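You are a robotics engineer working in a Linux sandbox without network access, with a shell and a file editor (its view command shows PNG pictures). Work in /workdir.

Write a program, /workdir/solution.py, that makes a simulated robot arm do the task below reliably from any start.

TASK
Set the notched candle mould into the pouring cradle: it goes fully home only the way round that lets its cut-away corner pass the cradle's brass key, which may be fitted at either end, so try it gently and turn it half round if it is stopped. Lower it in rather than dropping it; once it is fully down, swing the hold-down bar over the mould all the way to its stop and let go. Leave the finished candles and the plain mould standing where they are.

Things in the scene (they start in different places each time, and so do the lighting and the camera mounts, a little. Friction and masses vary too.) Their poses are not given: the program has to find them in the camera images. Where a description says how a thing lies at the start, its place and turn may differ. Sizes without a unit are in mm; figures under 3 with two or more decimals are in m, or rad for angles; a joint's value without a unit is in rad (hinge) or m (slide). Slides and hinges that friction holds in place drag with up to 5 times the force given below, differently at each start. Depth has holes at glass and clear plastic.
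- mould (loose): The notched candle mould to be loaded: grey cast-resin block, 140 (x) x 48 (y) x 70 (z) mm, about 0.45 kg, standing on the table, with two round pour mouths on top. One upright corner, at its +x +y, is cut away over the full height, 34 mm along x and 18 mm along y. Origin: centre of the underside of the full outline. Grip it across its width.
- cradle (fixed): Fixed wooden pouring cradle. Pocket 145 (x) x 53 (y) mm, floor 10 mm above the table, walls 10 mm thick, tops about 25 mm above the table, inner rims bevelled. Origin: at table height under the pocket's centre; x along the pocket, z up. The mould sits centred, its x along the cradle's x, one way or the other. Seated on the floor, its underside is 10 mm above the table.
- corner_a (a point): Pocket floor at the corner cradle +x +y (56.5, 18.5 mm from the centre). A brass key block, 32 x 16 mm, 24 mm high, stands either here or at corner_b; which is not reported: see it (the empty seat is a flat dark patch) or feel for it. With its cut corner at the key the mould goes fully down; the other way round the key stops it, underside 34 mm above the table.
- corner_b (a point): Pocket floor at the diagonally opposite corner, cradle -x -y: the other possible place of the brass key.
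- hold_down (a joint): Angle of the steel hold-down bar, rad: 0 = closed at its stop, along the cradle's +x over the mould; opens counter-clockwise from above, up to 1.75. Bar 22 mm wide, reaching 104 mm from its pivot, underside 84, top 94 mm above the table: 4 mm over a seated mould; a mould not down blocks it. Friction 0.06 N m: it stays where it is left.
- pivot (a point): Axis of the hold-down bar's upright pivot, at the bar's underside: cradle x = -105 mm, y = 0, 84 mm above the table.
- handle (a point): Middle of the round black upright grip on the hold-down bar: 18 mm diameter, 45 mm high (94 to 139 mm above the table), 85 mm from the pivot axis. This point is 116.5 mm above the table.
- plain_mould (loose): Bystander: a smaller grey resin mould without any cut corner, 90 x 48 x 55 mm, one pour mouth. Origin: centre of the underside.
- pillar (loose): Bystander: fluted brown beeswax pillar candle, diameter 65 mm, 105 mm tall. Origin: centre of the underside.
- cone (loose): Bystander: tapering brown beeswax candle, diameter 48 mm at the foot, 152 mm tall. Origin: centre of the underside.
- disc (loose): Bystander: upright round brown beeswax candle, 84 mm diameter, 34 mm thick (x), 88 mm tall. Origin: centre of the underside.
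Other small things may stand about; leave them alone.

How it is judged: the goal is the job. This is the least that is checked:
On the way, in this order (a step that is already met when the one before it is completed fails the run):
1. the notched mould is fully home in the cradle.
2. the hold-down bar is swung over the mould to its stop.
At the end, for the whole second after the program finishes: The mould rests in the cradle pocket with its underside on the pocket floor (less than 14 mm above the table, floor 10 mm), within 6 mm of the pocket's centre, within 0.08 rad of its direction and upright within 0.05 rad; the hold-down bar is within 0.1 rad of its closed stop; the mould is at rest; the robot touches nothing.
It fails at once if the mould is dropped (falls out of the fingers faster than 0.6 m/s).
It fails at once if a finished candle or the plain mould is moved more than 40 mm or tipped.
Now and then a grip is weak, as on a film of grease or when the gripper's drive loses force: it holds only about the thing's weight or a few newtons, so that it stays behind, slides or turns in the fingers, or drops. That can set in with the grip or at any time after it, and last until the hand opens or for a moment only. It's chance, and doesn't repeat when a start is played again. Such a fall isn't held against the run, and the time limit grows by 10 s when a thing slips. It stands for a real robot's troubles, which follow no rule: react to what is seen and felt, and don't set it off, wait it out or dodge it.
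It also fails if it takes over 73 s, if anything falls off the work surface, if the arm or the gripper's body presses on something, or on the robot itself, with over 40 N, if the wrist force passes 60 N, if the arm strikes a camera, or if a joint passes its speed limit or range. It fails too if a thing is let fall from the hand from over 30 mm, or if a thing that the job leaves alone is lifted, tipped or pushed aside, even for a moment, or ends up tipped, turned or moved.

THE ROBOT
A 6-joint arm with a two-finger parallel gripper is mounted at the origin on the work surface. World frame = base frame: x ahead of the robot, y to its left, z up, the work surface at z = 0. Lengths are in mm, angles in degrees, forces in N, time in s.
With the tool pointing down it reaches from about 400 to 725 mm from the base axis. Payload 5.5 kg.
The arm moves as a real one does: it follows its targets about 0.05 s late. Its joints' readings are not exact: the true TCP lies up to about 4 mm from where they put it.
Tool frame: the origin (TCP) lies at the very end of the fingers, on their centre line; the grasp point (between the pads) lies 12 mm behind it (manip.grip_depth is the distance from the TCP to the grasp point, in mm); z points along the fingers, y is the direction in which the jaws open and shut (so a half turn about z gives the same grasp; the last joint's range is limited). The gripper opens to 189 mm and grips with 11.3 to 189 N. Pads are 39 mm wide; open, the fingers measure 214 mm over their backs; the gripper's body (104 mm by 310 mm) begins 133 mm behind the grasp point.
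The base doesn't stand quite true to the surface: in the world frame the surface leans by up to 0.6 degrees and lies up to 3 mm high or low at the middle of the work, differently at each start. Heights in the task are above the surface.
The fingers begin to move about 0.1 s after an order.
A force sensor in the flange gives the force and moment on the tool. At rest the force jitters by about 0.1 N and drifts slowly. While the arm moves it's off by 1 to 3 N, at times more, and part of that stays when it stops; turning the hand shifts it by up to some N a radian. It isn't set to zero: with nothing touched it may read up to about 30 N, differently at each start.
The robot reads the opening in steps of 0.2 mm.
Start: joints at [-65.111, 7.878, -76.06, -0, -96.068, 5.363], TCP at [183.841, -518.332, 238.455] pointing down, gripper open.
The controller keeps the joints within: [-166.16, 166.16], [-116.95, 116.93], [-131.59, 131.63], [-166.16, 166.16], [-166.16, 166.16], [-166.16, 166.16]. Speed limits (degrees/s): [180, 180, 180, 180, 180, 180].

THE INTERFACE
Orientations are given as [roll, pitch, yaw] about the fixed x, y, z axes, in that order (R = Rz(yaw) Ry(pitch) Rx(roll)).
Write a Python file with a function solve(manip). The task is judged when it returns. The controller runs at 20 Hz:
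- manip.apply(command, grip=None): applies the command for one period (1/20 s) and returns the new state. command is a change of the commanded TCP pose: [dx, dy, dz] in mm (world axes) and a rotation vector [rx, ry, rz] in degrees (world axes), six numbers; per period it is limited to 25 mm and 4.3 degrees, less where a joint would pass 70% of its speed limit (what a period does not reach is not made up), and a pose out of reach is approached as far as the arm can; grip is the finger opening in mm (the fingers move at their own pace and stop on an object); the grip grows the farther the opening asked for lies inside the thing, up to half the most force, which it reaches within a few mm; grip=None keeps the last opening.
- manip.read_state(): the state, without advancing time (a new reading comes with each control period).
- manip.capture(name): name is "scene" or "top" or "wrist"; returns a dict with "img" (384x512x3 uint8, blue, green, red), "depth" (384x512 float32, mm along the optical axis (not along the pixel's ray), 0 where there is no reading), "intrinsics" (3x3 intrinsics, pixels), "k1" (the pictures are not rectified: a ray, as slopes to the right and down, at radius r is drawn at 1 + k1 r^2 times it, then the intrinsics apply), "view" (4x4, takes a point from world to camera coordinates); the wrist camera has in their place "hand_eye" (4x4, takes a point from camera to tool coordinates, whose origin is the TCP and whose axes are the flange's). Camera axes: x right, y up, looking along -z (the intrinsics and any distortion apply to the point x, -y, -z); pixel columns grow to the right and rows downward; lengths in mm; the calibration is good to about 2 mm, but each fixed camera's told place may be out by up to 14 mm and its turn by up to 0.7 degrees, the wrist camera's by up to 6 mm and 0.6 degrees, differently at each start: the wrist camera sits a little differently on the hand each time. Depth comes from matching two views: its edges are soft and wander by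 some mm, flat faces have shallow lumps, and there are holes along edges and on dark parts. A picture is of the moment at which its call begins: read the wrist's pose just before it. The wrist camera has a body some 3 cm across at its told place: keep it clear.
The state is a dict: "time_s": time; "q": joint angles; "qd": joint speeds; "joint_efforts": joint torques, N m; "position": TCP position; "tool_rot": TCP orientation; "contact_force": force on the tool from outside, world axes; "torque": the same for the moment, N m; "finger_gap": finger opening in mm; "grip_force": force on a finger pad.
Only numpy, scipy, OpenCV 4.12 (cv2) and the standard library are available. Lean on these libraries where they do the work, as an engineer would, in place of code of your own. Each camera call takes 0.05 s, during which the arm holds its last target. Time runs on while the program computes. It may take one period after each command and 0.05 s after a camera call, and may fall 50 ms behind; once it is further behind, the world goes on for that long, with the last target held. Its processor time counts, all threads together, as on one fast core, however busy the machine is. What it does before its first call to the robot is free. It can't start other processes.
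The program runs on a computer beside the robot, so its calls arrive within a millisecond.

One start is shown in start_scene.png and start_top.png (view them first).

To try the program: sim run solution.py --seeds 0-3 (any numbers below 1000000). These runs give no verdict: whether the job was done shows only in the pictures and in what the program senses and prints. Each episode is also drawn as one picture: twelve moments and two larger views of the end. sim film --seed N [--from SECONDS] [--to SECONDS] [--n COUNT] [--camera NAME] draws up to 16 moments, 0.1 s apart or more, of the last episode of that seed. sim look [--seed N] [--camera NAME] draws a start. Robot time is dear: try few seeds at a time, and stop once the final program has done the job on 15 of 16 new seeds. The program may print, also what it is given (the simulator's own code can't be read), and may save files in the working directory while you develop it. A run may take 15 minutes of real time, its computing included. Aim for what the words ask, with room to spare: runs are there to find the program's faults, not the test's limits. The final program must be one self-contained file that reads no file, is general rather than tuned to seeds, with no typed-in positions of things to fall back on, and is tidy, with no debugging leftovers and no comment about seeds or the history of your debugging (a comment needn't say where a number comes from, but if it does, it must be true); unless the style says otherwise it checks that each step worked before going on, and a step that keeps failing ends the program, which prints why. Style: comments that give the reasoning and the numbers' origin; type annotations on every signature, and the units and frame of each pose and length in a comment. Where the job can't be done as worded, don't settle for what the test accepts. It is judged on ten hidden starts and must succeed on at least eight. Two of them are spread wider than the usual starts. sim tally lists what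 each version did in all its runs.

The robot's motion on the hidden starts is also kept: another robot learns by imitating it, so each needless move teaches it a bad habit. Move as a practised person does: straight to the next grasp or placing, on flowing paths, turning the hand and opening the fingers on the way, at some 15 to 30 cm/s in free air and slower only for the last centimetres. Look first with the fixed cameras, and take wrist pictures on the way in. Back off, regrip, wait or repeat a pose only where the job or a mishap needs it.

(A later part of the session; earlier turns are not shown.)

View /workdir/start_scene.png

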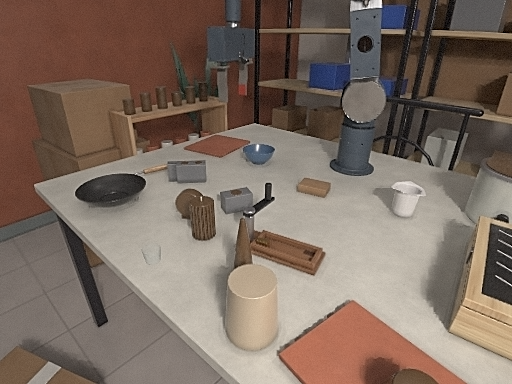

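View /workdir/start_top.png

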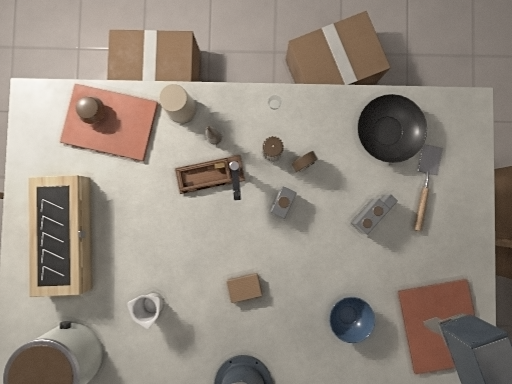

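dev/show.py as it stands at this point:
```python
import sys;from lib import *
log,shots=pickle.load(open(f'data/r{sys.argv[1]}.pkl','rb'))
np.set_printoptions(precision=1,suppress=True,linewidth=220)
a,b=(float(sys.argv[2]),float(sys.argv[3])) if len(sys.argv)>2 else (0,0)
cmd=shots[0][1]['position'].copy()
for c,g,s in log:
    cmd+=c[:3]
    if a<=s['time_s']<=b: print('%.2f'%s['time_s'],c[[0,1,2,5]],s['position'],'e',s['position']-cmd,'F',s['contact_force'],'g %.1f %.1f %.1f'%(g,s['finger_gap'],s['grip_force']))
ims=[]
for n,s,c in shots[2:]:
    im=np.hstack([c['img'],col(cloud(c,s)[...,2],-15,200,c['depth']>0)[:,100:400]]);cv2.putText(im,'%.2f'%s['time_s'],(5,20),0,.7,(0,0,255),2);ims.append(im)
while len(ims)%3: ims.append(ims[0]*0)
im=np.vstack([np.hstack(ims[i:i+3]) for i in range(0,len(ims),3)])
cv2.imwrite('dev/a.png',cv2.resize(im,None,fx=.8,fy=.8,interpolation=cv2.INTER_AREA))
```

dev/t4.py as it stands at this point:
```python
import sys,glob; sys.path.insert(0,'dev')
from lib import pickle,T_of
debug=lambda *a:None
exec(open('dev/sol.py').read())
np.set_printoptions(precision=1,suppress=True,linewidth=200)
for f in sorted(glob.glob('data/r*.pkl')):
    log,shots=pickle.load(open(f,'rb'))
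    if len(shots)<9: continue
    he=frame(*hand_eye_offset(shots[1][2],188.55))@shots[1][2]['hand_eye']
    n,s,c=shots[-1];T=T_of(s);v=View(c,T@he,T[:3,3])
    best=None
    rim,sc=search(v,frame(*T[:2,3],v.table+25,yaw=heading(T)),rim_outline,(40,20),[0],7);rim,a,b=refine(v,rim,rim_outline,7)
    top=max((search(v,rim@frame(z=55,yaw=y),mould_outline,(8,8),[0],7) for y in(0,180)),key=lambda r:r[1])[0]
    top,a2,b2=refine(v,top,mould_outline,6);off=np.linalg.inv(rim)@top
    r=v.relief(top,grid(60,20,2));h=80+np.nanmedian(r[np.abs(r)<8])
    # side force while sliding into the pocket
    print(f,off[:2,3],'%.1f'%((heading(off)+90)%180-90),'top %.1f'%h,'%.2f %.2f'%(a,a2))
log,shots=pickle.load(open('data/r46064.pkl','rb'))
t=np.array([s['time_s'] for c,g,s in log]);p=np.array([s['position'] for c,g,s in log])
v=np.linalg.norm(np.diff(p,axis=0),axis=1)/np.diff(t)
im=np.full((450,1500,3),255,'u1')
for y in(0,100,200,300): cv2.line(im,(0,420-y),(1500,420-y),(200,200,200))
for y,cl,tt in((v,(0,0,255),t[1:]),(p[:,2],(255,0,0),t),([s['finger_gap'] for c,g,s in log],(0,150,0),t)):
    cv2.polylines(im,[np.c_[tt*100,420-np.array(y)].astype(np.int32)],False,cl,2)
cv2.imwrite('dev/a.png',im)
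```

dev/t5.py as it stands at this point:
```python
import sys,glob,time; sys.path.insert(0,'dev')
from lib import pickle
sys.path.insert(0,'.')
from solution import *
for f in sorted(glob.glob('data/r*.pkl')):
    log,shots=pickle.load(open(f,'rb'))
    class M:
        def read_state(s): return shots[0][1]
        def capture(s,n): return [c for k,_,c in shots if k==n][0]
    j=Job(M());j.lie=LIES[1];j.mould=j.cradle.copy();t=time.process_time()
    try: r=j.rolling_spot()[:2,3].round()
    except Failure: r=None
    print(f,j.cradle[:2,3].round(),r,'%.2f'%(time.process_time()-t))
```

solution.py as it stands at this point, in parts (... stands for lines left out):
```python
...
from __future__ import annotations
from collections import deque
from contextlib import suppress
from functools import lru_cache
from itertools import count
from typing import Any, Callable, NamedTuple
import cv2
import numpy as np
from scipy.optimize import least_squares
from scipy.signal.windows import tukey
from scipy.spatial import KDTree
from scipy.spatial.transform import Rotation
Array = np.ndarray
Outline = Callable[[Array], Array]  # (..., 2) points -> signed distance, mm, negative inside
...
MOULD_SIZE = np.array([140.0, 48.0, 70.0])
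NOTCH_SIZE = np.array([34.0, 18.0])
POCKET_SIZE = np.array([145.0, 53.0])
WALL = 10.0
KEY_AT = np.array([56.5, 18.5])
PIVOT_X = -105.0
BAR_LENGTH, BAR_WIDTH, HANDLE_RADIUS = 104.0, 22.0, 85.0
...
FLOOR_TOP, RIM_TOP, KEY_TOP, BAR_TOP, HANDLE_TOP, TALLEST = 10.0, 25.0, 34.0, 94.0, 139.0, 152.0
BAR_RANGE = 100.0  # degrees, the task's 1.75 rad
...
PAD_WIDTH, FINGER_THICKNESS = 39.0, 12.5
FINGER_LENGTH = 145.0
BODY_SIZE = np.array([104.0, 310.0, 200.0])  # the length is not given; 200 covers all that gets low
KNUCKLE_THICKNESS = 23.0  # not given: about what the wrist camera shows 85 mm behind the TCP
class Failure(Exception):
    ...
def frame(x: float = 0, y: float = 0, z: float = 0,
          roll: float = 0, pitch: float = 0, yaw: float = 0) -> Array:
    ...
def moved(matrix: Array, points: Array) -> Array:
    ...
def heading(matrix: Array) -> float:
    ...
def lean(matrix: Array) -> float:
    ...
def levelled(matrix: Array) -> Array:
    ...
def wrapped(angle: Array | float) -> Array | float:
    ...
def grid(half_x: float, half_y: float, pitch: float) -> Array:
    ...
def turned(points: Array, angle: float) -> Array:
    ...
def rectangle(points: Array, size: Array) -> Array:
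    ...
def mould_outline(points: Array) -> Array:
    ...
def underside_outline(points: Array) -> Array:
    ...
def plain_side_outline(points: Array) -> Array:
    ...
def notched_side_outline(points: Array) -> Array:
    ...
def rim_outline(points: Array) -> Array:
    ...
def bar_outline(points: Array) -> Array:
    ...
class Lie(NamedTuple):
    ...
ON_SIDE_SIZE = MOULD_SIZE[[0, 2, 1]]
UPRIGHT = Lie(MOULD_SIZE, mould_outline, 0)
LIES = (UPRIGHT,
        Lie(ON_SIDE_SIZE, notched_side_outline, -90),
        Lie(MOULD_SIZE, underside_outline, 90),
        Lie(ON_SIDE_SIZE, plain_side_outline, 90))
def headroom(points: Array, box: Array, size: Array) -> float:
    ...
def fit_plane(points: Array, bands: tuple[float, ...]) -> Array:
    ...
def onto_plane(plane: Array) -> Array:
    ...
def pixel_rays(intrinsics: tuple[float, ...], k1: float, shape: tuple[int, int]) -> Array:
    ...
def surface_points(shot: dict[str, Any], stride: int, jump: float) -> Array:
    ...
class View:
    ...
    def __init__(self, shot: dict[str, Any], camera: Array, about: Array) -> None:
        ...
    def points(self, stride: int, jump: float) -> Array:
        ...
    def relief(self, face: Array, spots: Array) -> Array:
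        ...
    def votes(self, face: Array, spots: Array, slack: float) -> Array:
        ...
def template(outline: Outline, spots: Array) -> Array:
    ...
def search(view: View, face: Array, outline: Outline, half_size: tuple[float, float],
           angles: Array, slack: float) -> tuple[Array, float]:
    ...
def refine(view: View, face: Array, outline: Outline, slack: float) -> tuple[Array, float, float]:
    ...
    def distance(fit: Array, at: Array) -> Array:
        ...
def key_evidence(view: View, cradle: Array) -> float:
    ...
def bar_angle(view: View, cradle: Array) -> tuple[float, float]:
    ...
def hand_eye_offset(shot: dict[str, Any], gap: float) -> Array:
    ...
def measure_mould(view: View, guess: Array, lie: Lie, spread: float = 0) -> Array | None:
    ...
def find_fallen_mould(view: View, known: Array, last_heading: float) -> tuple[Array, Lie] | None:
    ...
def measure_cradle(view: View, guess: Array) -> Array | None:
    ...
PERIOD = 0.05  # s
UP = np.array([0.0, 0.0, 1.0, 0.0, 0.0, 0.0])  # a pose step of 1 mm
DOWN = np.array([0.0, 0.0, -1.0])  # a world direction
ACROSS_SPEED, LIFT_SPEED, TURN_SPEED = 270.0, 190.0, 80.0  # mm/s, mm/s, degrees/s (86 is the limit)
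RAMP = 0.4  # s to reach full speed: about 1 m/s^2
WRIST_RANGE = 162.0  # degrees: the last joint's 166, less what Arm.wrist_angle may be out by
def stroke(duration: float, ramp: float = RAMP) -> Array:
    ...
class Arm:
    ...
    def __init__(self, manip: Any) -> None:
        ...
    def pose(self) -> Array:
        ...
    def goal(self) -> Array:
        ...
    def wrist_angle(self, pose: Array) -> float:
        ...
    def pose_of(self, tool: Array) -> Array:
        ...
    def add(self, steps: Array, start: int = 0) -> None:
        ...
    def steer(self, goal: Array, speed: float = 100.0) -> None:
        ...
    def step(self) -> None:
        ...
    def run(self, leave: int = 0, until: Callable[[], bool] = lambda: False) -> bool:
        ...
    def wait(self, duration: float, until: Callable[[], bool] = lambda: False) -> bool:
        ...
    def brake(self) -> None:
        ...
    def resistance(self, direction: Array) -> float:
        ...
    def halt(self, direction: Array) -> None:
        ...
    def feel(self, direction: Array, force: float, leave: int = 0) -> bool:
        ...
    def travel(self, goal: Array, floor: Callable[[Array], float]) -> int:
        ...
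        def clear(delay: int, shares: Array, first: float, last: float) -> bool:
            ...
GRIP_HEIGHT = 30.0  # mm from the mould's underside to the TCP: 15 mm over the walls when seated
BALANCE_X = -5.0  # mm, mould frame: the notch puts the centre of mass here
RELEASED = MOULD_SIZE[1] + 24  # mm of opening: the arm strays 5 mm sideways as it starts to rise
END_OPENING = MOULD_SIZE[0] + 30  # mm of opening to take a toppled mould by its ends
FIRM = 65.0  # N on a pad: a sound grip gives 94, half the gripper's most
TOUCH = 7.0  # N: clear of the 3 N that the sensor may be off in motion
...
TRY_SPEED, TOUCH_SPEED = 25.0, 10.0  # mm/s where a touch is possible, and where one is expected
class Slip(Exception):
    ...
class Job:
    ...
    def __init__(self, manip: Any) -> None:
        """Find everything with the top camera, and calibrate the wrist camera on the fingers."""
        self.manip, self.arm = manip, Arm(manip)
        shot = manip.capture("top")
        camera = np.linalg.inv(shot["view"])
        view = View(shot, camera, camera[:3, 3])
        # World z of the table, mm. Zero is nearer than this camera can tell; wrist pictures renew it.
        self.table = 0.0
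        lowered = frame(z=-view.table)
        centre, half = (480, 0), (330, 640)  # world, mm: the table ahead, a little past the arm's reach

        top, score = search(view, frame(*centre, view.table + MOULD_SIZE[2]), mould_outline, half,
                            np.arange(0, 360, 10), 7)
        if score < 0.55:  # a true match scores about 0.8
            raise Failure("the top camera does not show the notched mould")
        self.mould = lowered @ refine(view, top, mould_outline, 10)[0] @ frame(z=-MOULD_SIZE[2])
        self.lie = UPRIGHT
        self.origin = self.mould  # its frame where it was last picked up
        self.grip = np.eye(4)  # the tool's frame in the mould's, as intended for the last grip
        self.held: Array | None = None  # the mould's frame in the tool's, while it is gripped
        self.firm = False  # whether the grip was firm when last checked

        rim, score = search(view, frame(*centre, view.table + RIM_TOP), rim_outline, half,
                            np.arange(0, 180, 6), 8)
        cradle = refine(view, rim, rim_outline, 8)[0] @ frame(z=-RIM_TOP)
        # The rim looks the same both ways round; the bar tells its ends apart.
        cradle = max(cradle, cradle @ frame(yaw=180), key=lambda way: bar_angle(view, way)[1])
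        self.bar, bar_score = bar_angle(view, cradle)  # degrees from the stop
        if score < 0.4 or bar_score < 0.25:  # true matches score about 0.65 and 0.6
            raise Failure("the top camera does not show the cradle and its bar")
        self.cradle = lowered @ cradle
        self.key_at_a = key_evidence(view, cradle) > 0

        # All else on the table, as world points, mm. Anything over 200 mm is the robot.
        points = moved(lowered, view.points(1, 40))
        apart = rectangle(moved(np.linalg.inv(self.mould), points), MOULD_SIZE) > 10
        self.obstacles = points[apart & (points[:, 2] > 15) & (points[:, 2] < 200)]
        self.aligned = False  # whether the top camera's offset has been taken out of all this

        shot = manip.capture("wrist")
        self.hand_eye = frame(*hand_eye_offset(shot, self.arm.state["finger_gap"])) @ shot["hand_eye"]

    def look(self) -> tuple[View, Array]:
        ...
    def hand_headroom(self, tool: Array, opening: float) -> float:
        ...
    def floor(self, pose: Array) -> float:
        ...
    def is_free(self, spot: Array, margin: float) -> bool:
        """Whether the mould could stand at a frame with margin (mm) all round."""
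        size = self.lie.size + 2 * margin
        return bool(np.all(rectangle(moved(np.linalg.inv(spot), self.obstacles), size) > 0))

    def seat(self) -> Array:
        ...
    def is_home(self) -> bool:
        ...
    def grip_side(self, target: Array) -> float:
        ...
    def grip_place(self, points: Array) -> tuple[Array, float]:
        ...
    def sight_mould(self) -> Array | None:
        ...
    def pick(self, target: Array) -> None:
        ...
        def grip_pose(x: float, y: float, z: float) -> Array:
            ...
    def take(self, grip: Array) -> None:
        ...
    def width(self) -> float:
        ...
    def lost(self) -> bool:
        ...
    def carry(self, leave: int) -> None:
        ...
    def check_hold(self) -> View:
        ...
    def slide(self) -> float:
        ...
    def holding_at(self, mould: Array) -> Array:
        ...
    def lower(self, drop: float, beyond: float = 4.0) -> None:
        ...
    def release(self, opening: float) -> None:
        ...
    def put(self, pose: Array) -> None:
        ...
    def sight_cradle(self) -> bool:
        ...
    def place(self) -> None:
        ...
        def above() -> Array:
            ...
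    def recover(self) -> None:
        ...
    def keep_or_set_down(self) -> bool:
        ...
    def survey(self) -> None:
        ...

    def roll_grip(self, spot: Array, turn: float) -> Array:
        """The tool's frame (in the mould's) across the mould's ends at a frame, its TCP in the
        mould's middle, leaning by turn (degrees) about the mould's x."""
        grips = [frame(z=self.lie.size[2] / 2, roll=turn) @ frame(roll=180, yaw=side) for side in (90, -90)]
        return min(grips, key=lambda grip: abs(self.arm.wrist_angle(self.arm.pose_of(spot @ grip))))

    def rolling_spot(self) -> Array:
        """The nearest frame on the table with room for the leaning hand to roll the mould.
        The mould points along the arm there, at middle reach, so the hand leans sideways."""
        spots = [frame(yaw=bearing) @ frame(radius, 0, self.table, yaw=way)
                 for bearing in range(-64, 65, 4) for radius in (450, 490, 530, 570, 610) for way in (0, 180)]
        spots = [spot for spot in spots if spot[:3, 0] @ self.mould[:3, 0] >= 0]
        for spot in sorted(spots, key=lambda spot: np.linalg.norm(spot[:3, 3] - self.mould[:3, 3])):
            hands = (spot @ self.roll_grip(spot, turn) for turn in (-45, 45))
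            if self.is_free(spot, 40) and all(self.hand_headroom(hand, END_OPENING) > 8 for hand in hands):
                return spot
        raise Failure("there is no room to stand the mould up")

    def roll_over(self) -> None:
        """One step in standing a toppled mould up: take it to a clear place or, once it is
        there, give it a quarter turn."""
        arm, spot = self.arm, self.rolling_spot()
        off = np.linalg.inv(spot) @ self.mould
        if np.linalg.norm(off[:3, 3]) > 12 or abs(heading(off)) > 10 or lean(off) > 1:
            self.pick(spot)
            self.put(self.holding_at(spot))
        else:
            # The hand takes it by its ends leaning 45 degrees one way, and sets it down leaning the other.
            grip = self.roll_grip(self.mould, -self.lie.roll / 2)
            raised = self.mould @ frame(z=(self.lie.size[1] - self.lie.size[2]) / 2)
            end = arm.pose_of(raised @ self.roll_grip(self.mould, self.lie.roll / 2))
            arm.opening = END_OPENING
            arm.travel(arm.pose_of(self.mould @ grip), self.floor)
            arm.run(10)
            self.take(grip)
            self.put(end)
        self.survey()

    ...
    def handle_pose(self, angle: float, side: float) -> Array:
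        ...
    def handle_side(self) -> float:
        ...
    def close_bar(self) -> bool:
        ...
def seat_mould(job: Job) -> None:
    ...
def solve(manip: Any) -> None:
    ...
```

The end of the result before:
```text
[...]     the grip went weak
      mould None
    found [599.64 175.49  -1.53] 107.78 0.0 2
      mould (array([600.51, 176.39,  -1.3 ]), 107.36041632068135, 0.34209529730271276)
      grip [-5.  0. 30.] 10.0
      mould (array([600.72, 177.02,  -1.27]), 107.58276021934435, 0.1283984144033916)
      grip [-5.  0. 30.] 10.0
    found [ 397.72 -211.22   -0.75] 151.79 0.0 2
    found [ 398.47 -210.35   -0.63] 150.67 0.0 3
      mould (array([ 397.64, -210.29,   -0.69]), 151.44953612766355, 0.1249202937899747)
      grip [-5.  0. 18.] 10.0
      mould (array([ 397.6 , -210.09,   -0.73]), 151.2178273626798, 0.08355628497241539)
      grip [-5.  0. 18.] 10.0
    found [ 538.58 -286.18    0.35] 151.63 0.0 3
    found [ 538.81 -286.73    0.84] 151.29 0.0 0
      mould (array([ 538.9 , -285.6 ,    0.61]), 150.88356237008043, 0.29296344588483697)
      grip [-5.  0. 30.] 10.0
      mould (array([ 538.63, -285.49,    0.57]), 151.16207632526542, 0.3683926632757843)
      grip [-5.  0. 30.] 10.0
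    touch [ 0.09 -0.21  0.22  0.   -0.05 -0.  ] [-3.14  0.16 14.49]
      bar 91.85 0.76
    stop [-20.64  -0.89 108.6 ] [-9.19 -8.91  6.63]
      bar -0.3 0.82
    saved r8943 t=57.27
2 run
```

```bash
cd /workdir; python3 - <<'E'
s=open('dev/sol.py').read()
def rep(a,b,n=1):
    global s
    assert s.count(a)==n,(s.count(a),a)
    s=s.replace(a,b)
a=s.index("    def rolling_spot(");b=s.index("    def roll_over(")
s=s[:a]+'''    def rolling_spot(self) -> Array:
        """A frame on the table with room for the leaning hand to roll the mould; the nearest
        is best. The mould points about along the arm there, so the hand leans sideways."""
        # (reach in mm, turn off the arm's line in degrees): less turn where the leaning
        # would take the wrist towards either end of its reach.
        ways = [(radius, 0) for radius in range(450, 611, 20)]
        ways += [(radius, turn) for radius in range(490, 591, 20) for turn in (-20, 20)]
        spots = [frame(yaw=bearing) @ frame(radius, 0, self.table, yaw=turn)
                 for bearing in range(-63, 64, 3) for radius, turn in ways]
        for spot in sorted(spots, key=lambda spot: np.linalg.norm(spot[:3, 3] - self.mould[:3, 3])):
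            hands = (spot @ self.roll_grip(spot, turn) for turn in (-45, 45))
            if self.is_free(spot, 35) and all(self.hand_headroom(hand, END_OPENING) > 8 for hand in hands):
                return spot
        raise Failure("there is no room to stand the mould up")

'''+s[b:]
rep('''        arm, spot = self.arm, self.rolling_spot()
''','''        if self.clearing is None:
            self.clearing = self.rolling_spot()
        arm, spot = self.arm, self.clearing
        if spot[:3, 0] @ self.mould[:3, 0] < 0:
            spot = spot @ frame(yaw=180)
''')
rep('''        self.firm = False  # whether the grip was firm when last checked
''','''        self.firm = False  # whether the grip was firm when last checked
        self.clearing: Array | None = None  # the frame chosen for standing it up, should it topple
''')
rep('''        size = self.lie.size + 2 * margin
        return bool(np.all(rectangle(moved(np.linalg.inv(spot), self.obstacles), size) > 0))
''','''        near = self.obstacles[np.abs(self.obstacles[:, 0] - spot[0, 3]) < 150]
        return bool(np.all(rectangle(moved(np.linalg.inv(spot), near), self.lie.size) > margin))
''')
rep("np.linalg.norm(off[:3, 3]) > 12 or abs(heading(off)) > 10","np.linalg.norm(off[:3, 3]) > 10 or abs(heading(off)) > 10")
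open('dev/sol.py','w').write(s)
open('solution.py','w').write(''.join(l for l in s.splitlines(True) if '#DBG' not in l))
E
sed -i "s/r=j.rolling_spot()\[:2,3\].round()/S=j.rolling_spot();r=(S[:2,3].round(),round(heading(S)-np.degrees(np.arctan2(S[1,3],S[0,3]))))/" dev/t5.py; OMP_NUM_THREADS=1 OPENBLAS_NUM_THREADS=1 python3 dev/t5.py
```

```text
data/r0.pkl [538. 295.] (array([550.,   0.]), 0) 0.24
data/r1.pkl [572. 301.] (array([ 539., -240.]), 20) 0.32
data/r1059.pkl [642. 110.] (array([528., 305.]), 0) 0.30
data/r12433.pkl [636. 185.] (array([477., 347.]), -20) 0.22
data/r17392.pkl [642. 180.] (array([ 551., -148.]), 0) 0.60
data/r1758.pkl [642. 110.] (array([528., 305.]), 0) 0.31
data/r1779.pkl [525. 188.] (array([ 424., -381.]), 20) 0.27
data/r2.pkl [680. 163.] (array([528., 305.]), 0) 0.19
data/r23295.pkl [502. 286.] (array([587.,  62.]), -20) 0.20
data/r24271.pkl [613. 287.] (array([569., -30.]), 0) 0.46
data/r26005.pkl [542. 299.] (array([550.,   0.]), 0) 0.25
data/r3.pkl [538. 208.] (array([ 473., -127.]), 0) 0.40
data/r31688.pkl [505. 369.] (array([547.,  57.]), 0) 0.28
data/r32722.pkl [577. 165.] (array([ 493., -132.]), 20) 0.44
data/r33543.pkl [539. 199.] (array([ 532., -204.]), 20) 0.22
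data/r35598.pkl [603. 234.] (array([543., -86.]), 0) 0.47
data/r36581.pkl [580. 214.] None 0.62
data/r39873.pkl [520. 192.] (array([ 558., -119.]), 20) 0.44
data/r41800.pkl [634. 208.] (array([444., 289.]), -20) 0.18
data/r446.pkl [626. 172.] (array([445., 323.]), -20) 0.29
data/r46064.pkl [478. 354.] (array([507.,  53.]), 0) 0.28
data/r4641.pkl [642. 180.] (array([ 551., -148.]), 0) 0.60
data/r52731.pkl [485. 223.] (array([590.,   0.]), -20) 0.16
data/r52739.pkl [577. 165.] (array([ 493., -132.]), 20) 0.47
data/r52952.pkl [584. 215.] (array([ 518., -110.]), 20) 0.44
data/r5585.pkl [495. 156.] (array([495., 321.]), -20) 0.08
data/r60750.pkl [495. 156.] (array([495., 321.]), -20) 0.08
data/r64731.pkl [502. 286.] (array([587.,  62.]), -20) 0.19
data/r64762.pkl [577. 298.] (array([570.,   0.]), 0) 0.27
data/r8943.pkl [495. 156.] (array([495., 321.]), -20) 0.08
```

```bash
cd /workdir; (cat dev/sol.py dev/tail.py dev/inj.py; echo "DELAYS=[1.0,1.7,2.4,2.7];DUR=0.4") > dev/run.py; sim run dev/run.py --seeds 14,15 | grep -v -E "drawn|  look| held|cradle 0|  mould|grip \[" | tee dev/o.txt; python3 - <<'E'
import pickle,re,numpy as np
for n in re.findall(r'saved (r\d+)',open('/workdir/dev/o.txt').read()):
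    log,_=pickle.load(open(f'/workdir/data/{n}.pkl','rb'));q=np.array([s['q'] for c,g,s in log]);print(q.min(0).round(),q.max(0).round())
E
```

```text
seed 14: ran (58.04 s, 2.79 s of it while the program computed)
  peaks (forces smoothed over 0.04 s; joint_speed as a share of its limit): {'wrist_N': 12.87, 'joint_speed': 0.62}
  printed:
    inject at 2.7
    top [ 551.14 -291.8     0.  ] 70.77 [495.45 155.59   0.  ] 107.19 87.2 True [ 1.45 -0.38  0.53]
    the grip went weak
    found [595.   168.83  -1.45] 105.66 0.0 2
    the grip went weak
    found [596.08 169.56  -1.16] 105.53 0.0 2
    found [510.91 295.52  -1.97] -170.03 0.0 2
    found [510.5  295.94  -2.  ] -171.35 0.0 3
    found [509.61 296.12  -1.52] -171.67 0.0 0
    touch [  0.15  -0.19   0.28 359.98  -0.04  -0.  ] [-3.66  0.4  12.33]
      bar 89.3 0.77
    stop [-19.74  -1.45 108.65] [-9.06 -5.87  7.03]
      bar -0.71 0.81
    WEAK 51 [(3.6667, 83), (3.7167, 83), (3.7667, 83)] (12.1, 29)
    saved r182 t=56.74
seed 15: ran (20.17 s, 0.22 s of it while the program computed)
  peaks (forces smoothed over 0.04 s; joint_speed as a share of its limit): {'wrist_N': 15.93, 'joint_speed': 0.44}
  printed:
    inject at 1.7
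    top [ 415.99 -164.98    0.  ] -121.15 [502.38 286.01   0.  ] 70.61 92.25 True [-0.74  6.41  2.84]
    the grip went weak
    the grip did not take
    the grip went weak
    touch [  0.3    0.05   1.39 359.97  -0.08   0.01] [-2.29 -1.78 12.87]
      bar 92.99 0.81
    stop [-20.3   -0.81 108.73] [-10.11   9.9    1.79]
      bar -0.18 0.81
    WEAK 44 [(3.5667, 30), (3.6167, 16), (3.6667, 15)] (7.2667, 21)
    saved r23431 t=18.87
2 run
[ -65.  -11. -107.  -30. -108. -153.] [ 57.  53. -56.  46. -69.  95.]
[ -65.  -11. -115.   -0.  -96.  -35.] [ 39.  14. -76.   0. -71. 148.]
```

```bash
cd /workdir; python3 dev/show.py 23431 3.3 8.2 | cut -c1-170; echo; python3 dev/show.py 182 3.5 4.2 | cut -c1-170;
```

```text
3.32 [0. 0. 0. 0.] [ 408.5 -151.7   25.9] e [-0.  -0.2  0.3] F [-0.2 -2.5  3.5] g 38.0 61.4 0.0
3.37 [0. 0. 0. 0.] [ 408.5 -151.7   25.9] e [-0.  -0.2  0.3] F [-0.2 -2.1  3.2] g 38.0 49.5 0.0
3.42 [0. 0. 0. 0.] [ 408.6 -151.7   25.9] e [ 0.  -0.2  0.3] F [-0.3 -2.4  4.8] g 38.0 47.7 94.4
3.47 [0. 0. 0. 0.] [ 408.6 -151.7   25.9] e [ 0.  -0.2  0.3] F [-0.5 -2.4  4.6] g 38.0 47.7 94.4
3.57 [0.  0.  0.3 0. ] [ 408.6 -151.7   25.9] e [-0.  -0.2  0. ] F [-2.1 -1.1  5.4] g 38.0 47.9 30.1
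3.62 [0. 0. 1. 0.] [ 408.6 -151.7   25.9] e [-0.  -0.2 -1. ] F [-1.3 -1.5  4.3] g 38.0 47.9 16.1
3.67 [0.  0.  0.7 0. ] [ 408.6 -151.7   25.9] e [-0.  -0.2 -1.7] F [-1.3 -1.6  4.2] g 38.0 47.9 15.0
3.72 [0.  0.  0.4 0. ] [ 408.4 -151.7   25.9] e [-0.2 -0.2 -2. ] F [ 0.4 -1.9  2.8] g 38.0 47.9 14.9
3.77 [0.  0.  0.1 0. ] [ 407.8 -151.6   25.9] e [-0.8 -0.  -2.2] F [ 0.  -1.9  2.1] g 38.0 47.9 14.9
3.87 [ 0.   0.  -0.1  0. ] [ 407.  -151.3   25.9] e [-1.6  0.2 -2. ] F [-0.1 -2.3  2. ] g 38.0 47.9 14.9
3.92 [ 0.   0.  -0.3  0. ] [ 407.  -151.3   25.9] e [-1.6  0.2 -1.7] F [ 0.1 -2.   2.2] g 38.0 47.9 14.9
3.97 [ 0.   0.  -0.5  0. ] [ 406.9 -151.3   25.9] e [-1.7  0.2 -1.3] F [ 0.3 -2.2  1.9] g 38.0 47.9 14.9
4.02 [ 0.   0.  -0.5  0. ] [ 406.9 -151.3   25.9] e [-1.6  0.2 -0.8] F [ 0.2 -2.3  2.1] g 38.0 47.9 14.9
4.07 [ 0.   0.  -0.5  0. ] [ 406.9 -151.3   25.9] e [-1.7  0.2 -0.3] F [ 0.1 -2.1  2.2] g 38.0 47.9 14.9
4.12 [ 0.   0.  -0.5  0. ] [ 406.9 -151.3   25.9] e [-1.7  0.2  0.2] F [ 0.3 -2.2  2.3] g 38.0 47.9 14.9
4.17 [ 0.   0.  -0.5  0. ] [ 406.9 -151.3   25.9] e [-1.6  0.2  0.6] F [ 0.1 -2.3  1.9] g 38.0 47.9 14.9
4.22 [ 0.   0.  -0.5  0. ] [ 407.1 -151.4   25.9] e [-1.5  0.1  1.1] F [-2.8 -1.5  3.4] g 38.0 47.9 14.9
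4.27 [ 0.   0.  -0.5  0. ] [ 407.8 -151.5   25.9] e [-0.8 -0.   1.6] F [-2.9 -1.8  4. ] g 38.0 47.9 14.9
4.32 [ 0.   0.  -0.5  0. ] [ 408.6 -151.7   25.9] e [ 0.  -0.2  2. ] F [-2.7 -2.3  4.1] g 38.0 47.9 14.9
4.37 [ 0.   0.  -0.5  0. ] [ 409.3 -151.9   25.9] e [ 0.7 -0.4  2.5] F [-2.6 -2.4  4.3] g 38.0 47.9 14.9
4.42 [ 0.   0.  -0.5  0. ] [ 410.  -152.1   25.9] e [ 1.4 -0.6  3. ] F [-2.9 -2.5  4.5] g 38.0 47.9 14.9
4.47 [ 0.   0.  -0.5  0. ] [ 410.6 -152.2   25.8] e [ 2.  -0.7  3.4] F [-3.5 -1.9  5.3] g 38.0 47.9 14.9
4.52 [ 0.   0.  -0.5  0. ] [ 411.  -152.3   25.5] e [ 2.4 -0.8  3.5] F [-1.8 -2.5  6.2] g 38.0 47.9 14.9
4.57 [ 0.   0.  -0.5  0. ] [ 410.9 -152.3   24.7] e [ 2.3 -0.7  3.2] F [-2.  -2.1  4.4] g 38.0 47.9 14.9
4.62 [ 0.   0.  -0.3  0. ] [ 410.8 -152.3   23.9] e [ 2.2 -0.8  2.7] F [-0.1 -3.5  4.8] g 38.0 47.9 14.9
4.67 [ 0.   0.  -0.1  0. ] [ 410.6 -152.2   23.2] e [ 2.1 -0.7  2.2] F [ 0.6 -3.5  4.1] g 38.0 47.9 14.9
4.72 [0. 0. 0. 0.] [ 410.2 -152.1   22.8] e [ 1.6 -0.6  1.7] F [ 0.4 -2.9  4.6] g 60.0 47.9 14.9
4.77 [0. 0. 0. 0.] [ 409.9 -152.    22.4] e [ 1.3 -0.5  1.4] F [ 0.9 -3.   4.2] g 60.0 47.9 14.9
4.82 [0. 0. 0. 0.] [ 409.5 -152.    22.1] e [ 0.9 -0.4  1.1] F [-0.8 -2.2  2.9] g 60.0 54.0 0.0
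4.92 [ 0.1  0.   0.3 -0. ] [ 409.2 -151.9   21.8] e [ 0.5 -0.4  0.5] F [-0.1 -2.2  3.2] g 60.0 59.2 0.0
4.97 [ 0.3  0.   0.8 -0.1] [ 409.1 -151.9   21.8] e [ 0.1 -0.4 -0.4] F [-0.3 -3.2  3.6] g 60.0 59.9 0.0
5.02 [ 0.5  0.1  1.3 -0.1] [ 409.2 -151.7   21.8] e [-0.3 -0.3 -1.7] F [ 0.8 -2.4  3.3] g 60.0 59.9 0.0
5.07 [ 0.5  0.1  1.3 -0.1] [ 408.3 -151.3   21.7] e [-1.7  0.  -3.1] F [ 0.5 -3.1  4. ] g 60.0 60.1 0.0
5.12 [ 0.3  0.   0.8 -0.1] [ 406.9 -150.7   21.8] e [-3.5  0.5 -3.8] F [-1.4 -2.6  2.3] g 38.0 60.1 0.0
5.17 [ 0.1  0.   0.3 -0. ] [ 406.7 -150.6   22.6] e [-3.7  0.7 -3.3] F [-0.1 -2.7  4.2] g 38.0 60.1 0.0
5.22 [0. 0. 0. 0.] [ 407.4 -150.7   23.4] e [-3.   0.5 -2.5] F [-1.5 -2.2  2.4] g 49.5 53.5 4.5
5.27 [0. 0. 0. 0.] [ 407.9 -150.8   23.9] e [-2.6  0.4 -2. ] F [-2.5 -4.4 -1.9] g 49.5 47.7 94.4
5.32 [0. 0. 0. 0.] [ 408.3 -150.9   24.3] e [-2.1  0.4 -1.6] F [-0.4 -1.5  3. ] g 49.5 48.8 0.0
5.37 [0. 0. 0. 0.] [ 408.8 -151.    24.8] e [-1.7  0.2 -1.2] F [-1.6 -2.7  2.6] g 49.5 49.3 0.5
5.42 [0. 0. 0. 0.] [ 409.1 -151.1   25.1] e [-1.3  0.1 -0.8] F [-1.9 -2.4  2.4] g 49.5 49.5 0.5
5.47 [0. 0. 0. 0.] [ 409.4 -151.2   25.4] e [-1.   0.1 -0.5] F [-1.9 -2.4  2.5] g 49.5 49.5 0.5
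5.52 [0. 0. 0. 0.] [ 409.7 -151.2   25.6] e [-0.8  0.  -0.3] F [-2.2 -2.3  2.4] g 49.5 49.5 0.5
5.57 [0. 0. 0. 0.] [ 409.9 -151.3   25.8] e [-0.6 -0.  -0.1] F [-2.2 -1.9  2.2] g 60.0 49.5 0.5
5.62 [0. 0. 0. 0.] [ 410.  -151.3   25.9] e [-0.4 -0.1  0. ] F [-2.1 -2.1  2.2] g 60.0 49.5 0.5
5.67 [0. 0. 0. 0.] [ 410.3 -151.4   26.1] e [-0.2 -0.1  0.2] F [-1.  -2.2  3.2] g 60.0 55.1 0.0
5.77 [-0.1  0.1 -0.  -0. ] [ 410.4 -151.4   26.2] e [ 0.1 -0.2  0.3] F [-1.3 -2.3  3.3] g 60.0 59.4 0.0
5.82 [-0.2  0.2 -0.  -0.1] [ 410.5 -151.4   26.2] e [ 0.4 -0.4  0.3] F [-1.6 -2.3  3.1] g 38.0 59.9 0.0
5.87 [-0.1  0.1 -0.  -0. ] [ 410.4 -151.4   26.2] e [ 0.4 -0.5  0.3] F [-1.5 -2.5  3.1] g 38.0 59.9 0.0
5.92 [0. 0. 0. 0.] [ 410.5 -151.4   26.3] e [ 0.5 -0.5  0.4] F [-1.2 -2.8  3.2] g 38.0 53.5 0.0
5.97 [0. 0. 0. 0.] [ 410.3 -151.3   26.2] e [ 0.3 -0.4  0.3] F [-2.  -1.1 -1. ] g 38.0 47.7 94.4
6.02 [0. 0. 0. 0.] [ 410.3 -151.3   26.2] e [ 0.3 -0.3  0.3] F [-1.4 -2.5 -1.5] g 38.0 47.7 94.4
6.12 [0.  0.  0.3 0. ] [ 410.3 -151.2   26.2] e [ 0.3 -0.3  0. ] F [-1.3 -2.9 -0.8] g 38.0 47.7 94.5
6.17 [0.  0.  1.2 0. ] [ 410.  -151.2   26.3] e [ 0.  -0.2 -1.2] F [ 0.5 -2.7  3.7] g 38.0 47.9 32.9
6.22 [0.  0.  2.1 0. ] [ 409.  -150.9   26.6] e [-1.   0.1 -2.9] F [-1.2 -1.3 -0. ] g 38.0 47.9 21.8
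6.27 [0.  0.  1.4 0. ] [ 408.4 -150.7   28.2] e [-1.6  0.2 -2.8] F [-0.4 -2.2  1.8] g 38.0 47.9 20.8
6.32 [0.  0.  0.8 0. ] [ 408.4 -150.8   29.8] e [-1.5  0.2 -1.9] F [-1.9 -1.9  2.4] g 38.0 47.9 20.6
6.37 [0.  0.  0.3 0. ] [ 408.6 -150.8   30.9] e [-1.3  0.1 -1.1] F [-1.3 -2.   1.6] g 38.0 47.9 20.6
6.47 [ 0.   0.  -0.1  0. ] [ 409.1 -150.9   31.6] e [-0.9  0.  -0.2] F [-0.9 -1.9  0.9] g 38.0 47.9 20.6
6.52 [ 0.   0.  -0.3  0. ] [ 409.1 -150.9   31.6] e [-0.9  0.   0.1] F [-1.3 -1.8  1.3] g 38.0 47.9 20.6
6.57 [ 0.   0.  -0.5  0. ] [ 409.1 -150.9   31.7] e [-0.8  0.   0.6] F [-1.4 -1.7  1.2] g 38.0 47.9 20.6
6.62 [ 0.   0.  -0.5  0. ] [ 409.1 -150.9   31.6] e [-0.9  0.   1.1] F [-1.1 -1.5  1.3] g 38.0 47.9 20.6
6.67 [ 0.   0.  -0.5  0. ] [ 409.1 -150.9   31.6] e [-0.9  0.   1.5] F [-1.3 -1.9  1.1] g 38.0 47.9 20.6
6.72 [ 0.   0.  -0.5  0. ] [ 409.3 -151.    31.6] e [-0.7 -0.   2. ] F [-2.4 -2.   3.3] g 38.0 47.9 20.6
6.77 [ 0.   0.  -0.5  0. ] [ 410.1 -151.2   31.6] e [ 0.1 -0.2  2.5] F [-2.3 -1.4  3.8] g 38.0 47.9 20.6
6.82 [ 0.   0.  -0.5  0. ] [ 410.9 -151.4   31.6] e [ 0.9 -0.4  2.9] F [-2.4 -1.3  4.4] g 38.0 47.9 20.6
6.87 [ 0.   0.  -0.5  0. ] [ 411.7 -151.6   31.7] e [ 1.7 -0.6  3.4] F [-2.5 -1.4  5.1] g 38.0 47.9 20.6
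6.92 [ 0.   0.  -0.5  0. ] [ 412.4 -151.7   31.7] e [ 2.4 -0.8  3.9] F [-2.6 -1.7  5.7] g 38.0 47.9 20.6
6.97 [ 0.   0.  -0.5  0. ] [ 413.  -151.9   31.6] e [ 3.  -0.9  4.4] F [-2.3 -1.4  6.4] g 38.0 47.9 20.6
7.02 [ 0.   0.  -0.5  0. ] [ 413.5 -152.    31.4] e [ 3.5 -1.   4.6] F [-2.5 -1.5  6. ] g 38.0 47.9 20.6
7.07 [ 0.   0.  -0.5  0. ] [ 413.7 -152.    30.8] e [ 3.7 -1.1  4.5] F [-1.  -1.9  6.5] g 38.0 47.9 20.6
7.12 [ 0.   0.  -0.5  0. ] [ 413.5 -152.    29.9] e [ 3.5 -1.1  4. ] F [ 1.4 -3.4  5.7] g 38.0 47.9 20.6
7.17 [ 0.   0.  -0.5  0. ] [ 413.3 -151.9   28.9] e [ 3.3 -1.   3.5] F [ 1.8 -4.5  5.5] g 38.0 47.9 20.6
7.22 [ 0.   0.  -0.3  0. ] [ 412.7 -151.8   27.9] e [ 2.7 -0.9  2.8] F [ 1.  -4.   5.5] g 38.0 47.9 20.6
7.27 [ 0.   0.  -0.1  0. ] [ 412.  -151.6   27.1] e [ 2.  -0.7  2.1] F [ 1.  -4.2  5.5] g 38.0 47.9 20.6
7.32 [0. 0. 0. 0.] [ 411.5 -151.5   26.6] e [ 1.5 -0.6  1.6] F [ 0.3 -3.9  5.6] g 60.0 47.9 20.6
7.37 [0. 0. 0. 0.] [ 411.1 -151.4   26.2] e [ 1.1 -0.5  1.3] F [ 0.4 -3.7  5.6] g 60.0 47.9 20.6
7.42 [0. 0. 0. 0.] [ 410.7 -151.3   25.9] e [ 0.8 -0.4  1. ] F [-0.8 -2.6  3.2] g 60.0 54.0 0.0
7.52 [ 0.3  0.1  0.1 -0.1] [ 410.4 -151.2   25.6] e [ 0.2 -0.4  0.5] F [-0.6 -2.9  4.1] g 60.0 59.2 0.0
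7.57 [ 0.7  0.3  0.4 -0.2] [ 410.3 -151.    25.3] e [-0.7 -0.5 -0.1] F [-1.4 -3.1  4.5] g 60.0 59.9 0.0
7.62 [ 0.7  0.3  0.4 -0.2] [ 410.2 -150.5   24.9] e [-1.4 -0.3 -0.9] F [-0.7 -2.8  4.1] g 38.0 59.9 0.0
7.67 [ 0.3  0.1  0.1 -0.1] [ 410.  -150.1   24.4] e [-1.9 -0.  -1.6] F [-1.1 -2.3  3.7] g 38.0 60.1 0.0
7.72 [0. 0. 0. 0.] [ 409.9 -149.9   24.2] e [-1.9  0.2 -1.8] F [-0.8 -2.5  3.8] g 38.0 53.5 0.0
7.77 [0. 0. 0. 0.] [ 409.9 -149.8   24.2] e [-2.   0.2 -1.8] F [-0.9 -1.8 16.3] g 38.0 47.7 94.4
7.82 [0. 0. 0. 0.] [ 409.9 -149.8   24.2] e [-2.   0.3 -1.8] F [-0.5 -2.4 14.4] g 38.0 47.7 94.5
7.92 [0.  0.  0.3 0. ] [ 409.9 -149.8   24.2] e [-2.   0.2 -2.1] F [-0.4 -2.5 14.9] g 38.0 47.7 94.5
7.97 [0.  0.  1.2 0. ] [ 409.9 -149.8   24.2] e [-2.   0.3 -3.3] F [ 0.2 -2.8 13.9] g 38.0 47.7 94.5
8.02 [0.  0.  2.5 0. ] [ 409.2 -149.6   24.3] e [-2.7  0.4 -5.7] F [-0.5 -2.2 -4.3] g 38.0 47.7 94.5
8.07 [0.  0.  4.2 0. ] [ 407.6 -149.3   25.8] e [-4.3  0.8 -8.4] F [-2.1 -2.  -6. ] g 38.0 47.7 94.5
8.12 [0.  0.  5.8 0. ] [ 407.2 -149.2   30. ] e [-4.7  0.9 -9.9] F [-2.3 -1.5 -6.1] g 38.0 47.7 94.5
8.17 [0.  0.  7.3 0. ] [ 407.9 -149.3   36.7] e [ -4.    0.7 -10.5] F [-0.8 -1.9 -3.7] g 38.0 47.7 94.5

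3.52 [0. 0. 0. 0.] [ 551.7 -313.3   30.9] e [-0.  -0.2  0.2] F [ 4.7  4.7 -1.4] g 38.0 47.7 94.5
3.57 [0.  0.  0.3 0. ] [ 551.7 -313.2   30.9] e [-0.  -0.1 -0.1] F [ 4.6  4.6 -1.4] g 38.0 47.7 94.5
3.62 [0.  0.  1.2 0. ] [ 551.7 -313.2   30.9] e [ 0.  -0.2 -1.3] F [ 4.7  4.4 -1.8] g 38.0 47.7 85.4
3.67 [0.  0.  2.6 0. ] [ 551.7 -313.2   30.8] e [-0.1 -0.1 -3.9] F [ 7.2  3.2 -3.2] g 38.0 47.7 83.0
3.72 [0.  0.  4.2 0. ] [ 550.  -312.5   31. ] e [-1.7  0.6 -7.9] F [ 4.7  3.2 -8.7] g 38.0 47.7 82.7
3.77 [0.  0.  5.8 0. ] [ 547.5 -311.3   33.2] e [ -4.2   1.8 -11.5] F [  2.5   4.5 -10.3] g 38.0 47.7 82.7
3.82 [0.  0.  7.3 0. ] [ 547.  -311.1   39.1] e [ -4.8   2.  -12.9] F [ 4.6  4.6 -9.6] g 38.0 47.7 82.7
3.92 [0.  0.  8.4 0. ] [ 549.5 -312.2   50.7] e [-2.2  0.9 -9.7] F [  6.5   4.1 -11.6] g 38.0 47.7 82.7
3.97 [0.  0.  8.9 0. ] [ 549.5 -312.2   58.1] e [ -2.2   0.9 -11.1] F [ 4.9  4.5 -7.7] g 38.0 47.7 82.7
4.02 [0.  0.  8.9 0. ] [ 549.8 -312.4   67.7] e [ -1.9   0.7 -10.5] F [ 4.9  4.4 -4.4] g 38.0 47.7 82.7
4.07 [-0.1  0.5  8.9  0. ] [ 550.2 -312.6   77.2] e [-1.5  0.  -9.8] F [ 6.1  4.1 -6.3] g 38.0 47.7 82.7
4.12 [-0.2  1.8  8.9  0.2] [ 550.1 -312.5   86.4] e [-1.3 -1.7 -9.5] F [ 4.8  3.4 -6.1] g 38.0 47.7 82.7
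4.17 [-0.5  3.8  8.9  0.3] [ 549.4 -311.5   95.4] e [-1.6 -4.5 -9.5] F [ 3.7  0.2 -6.1] g 38.0 47.7 82.7
```

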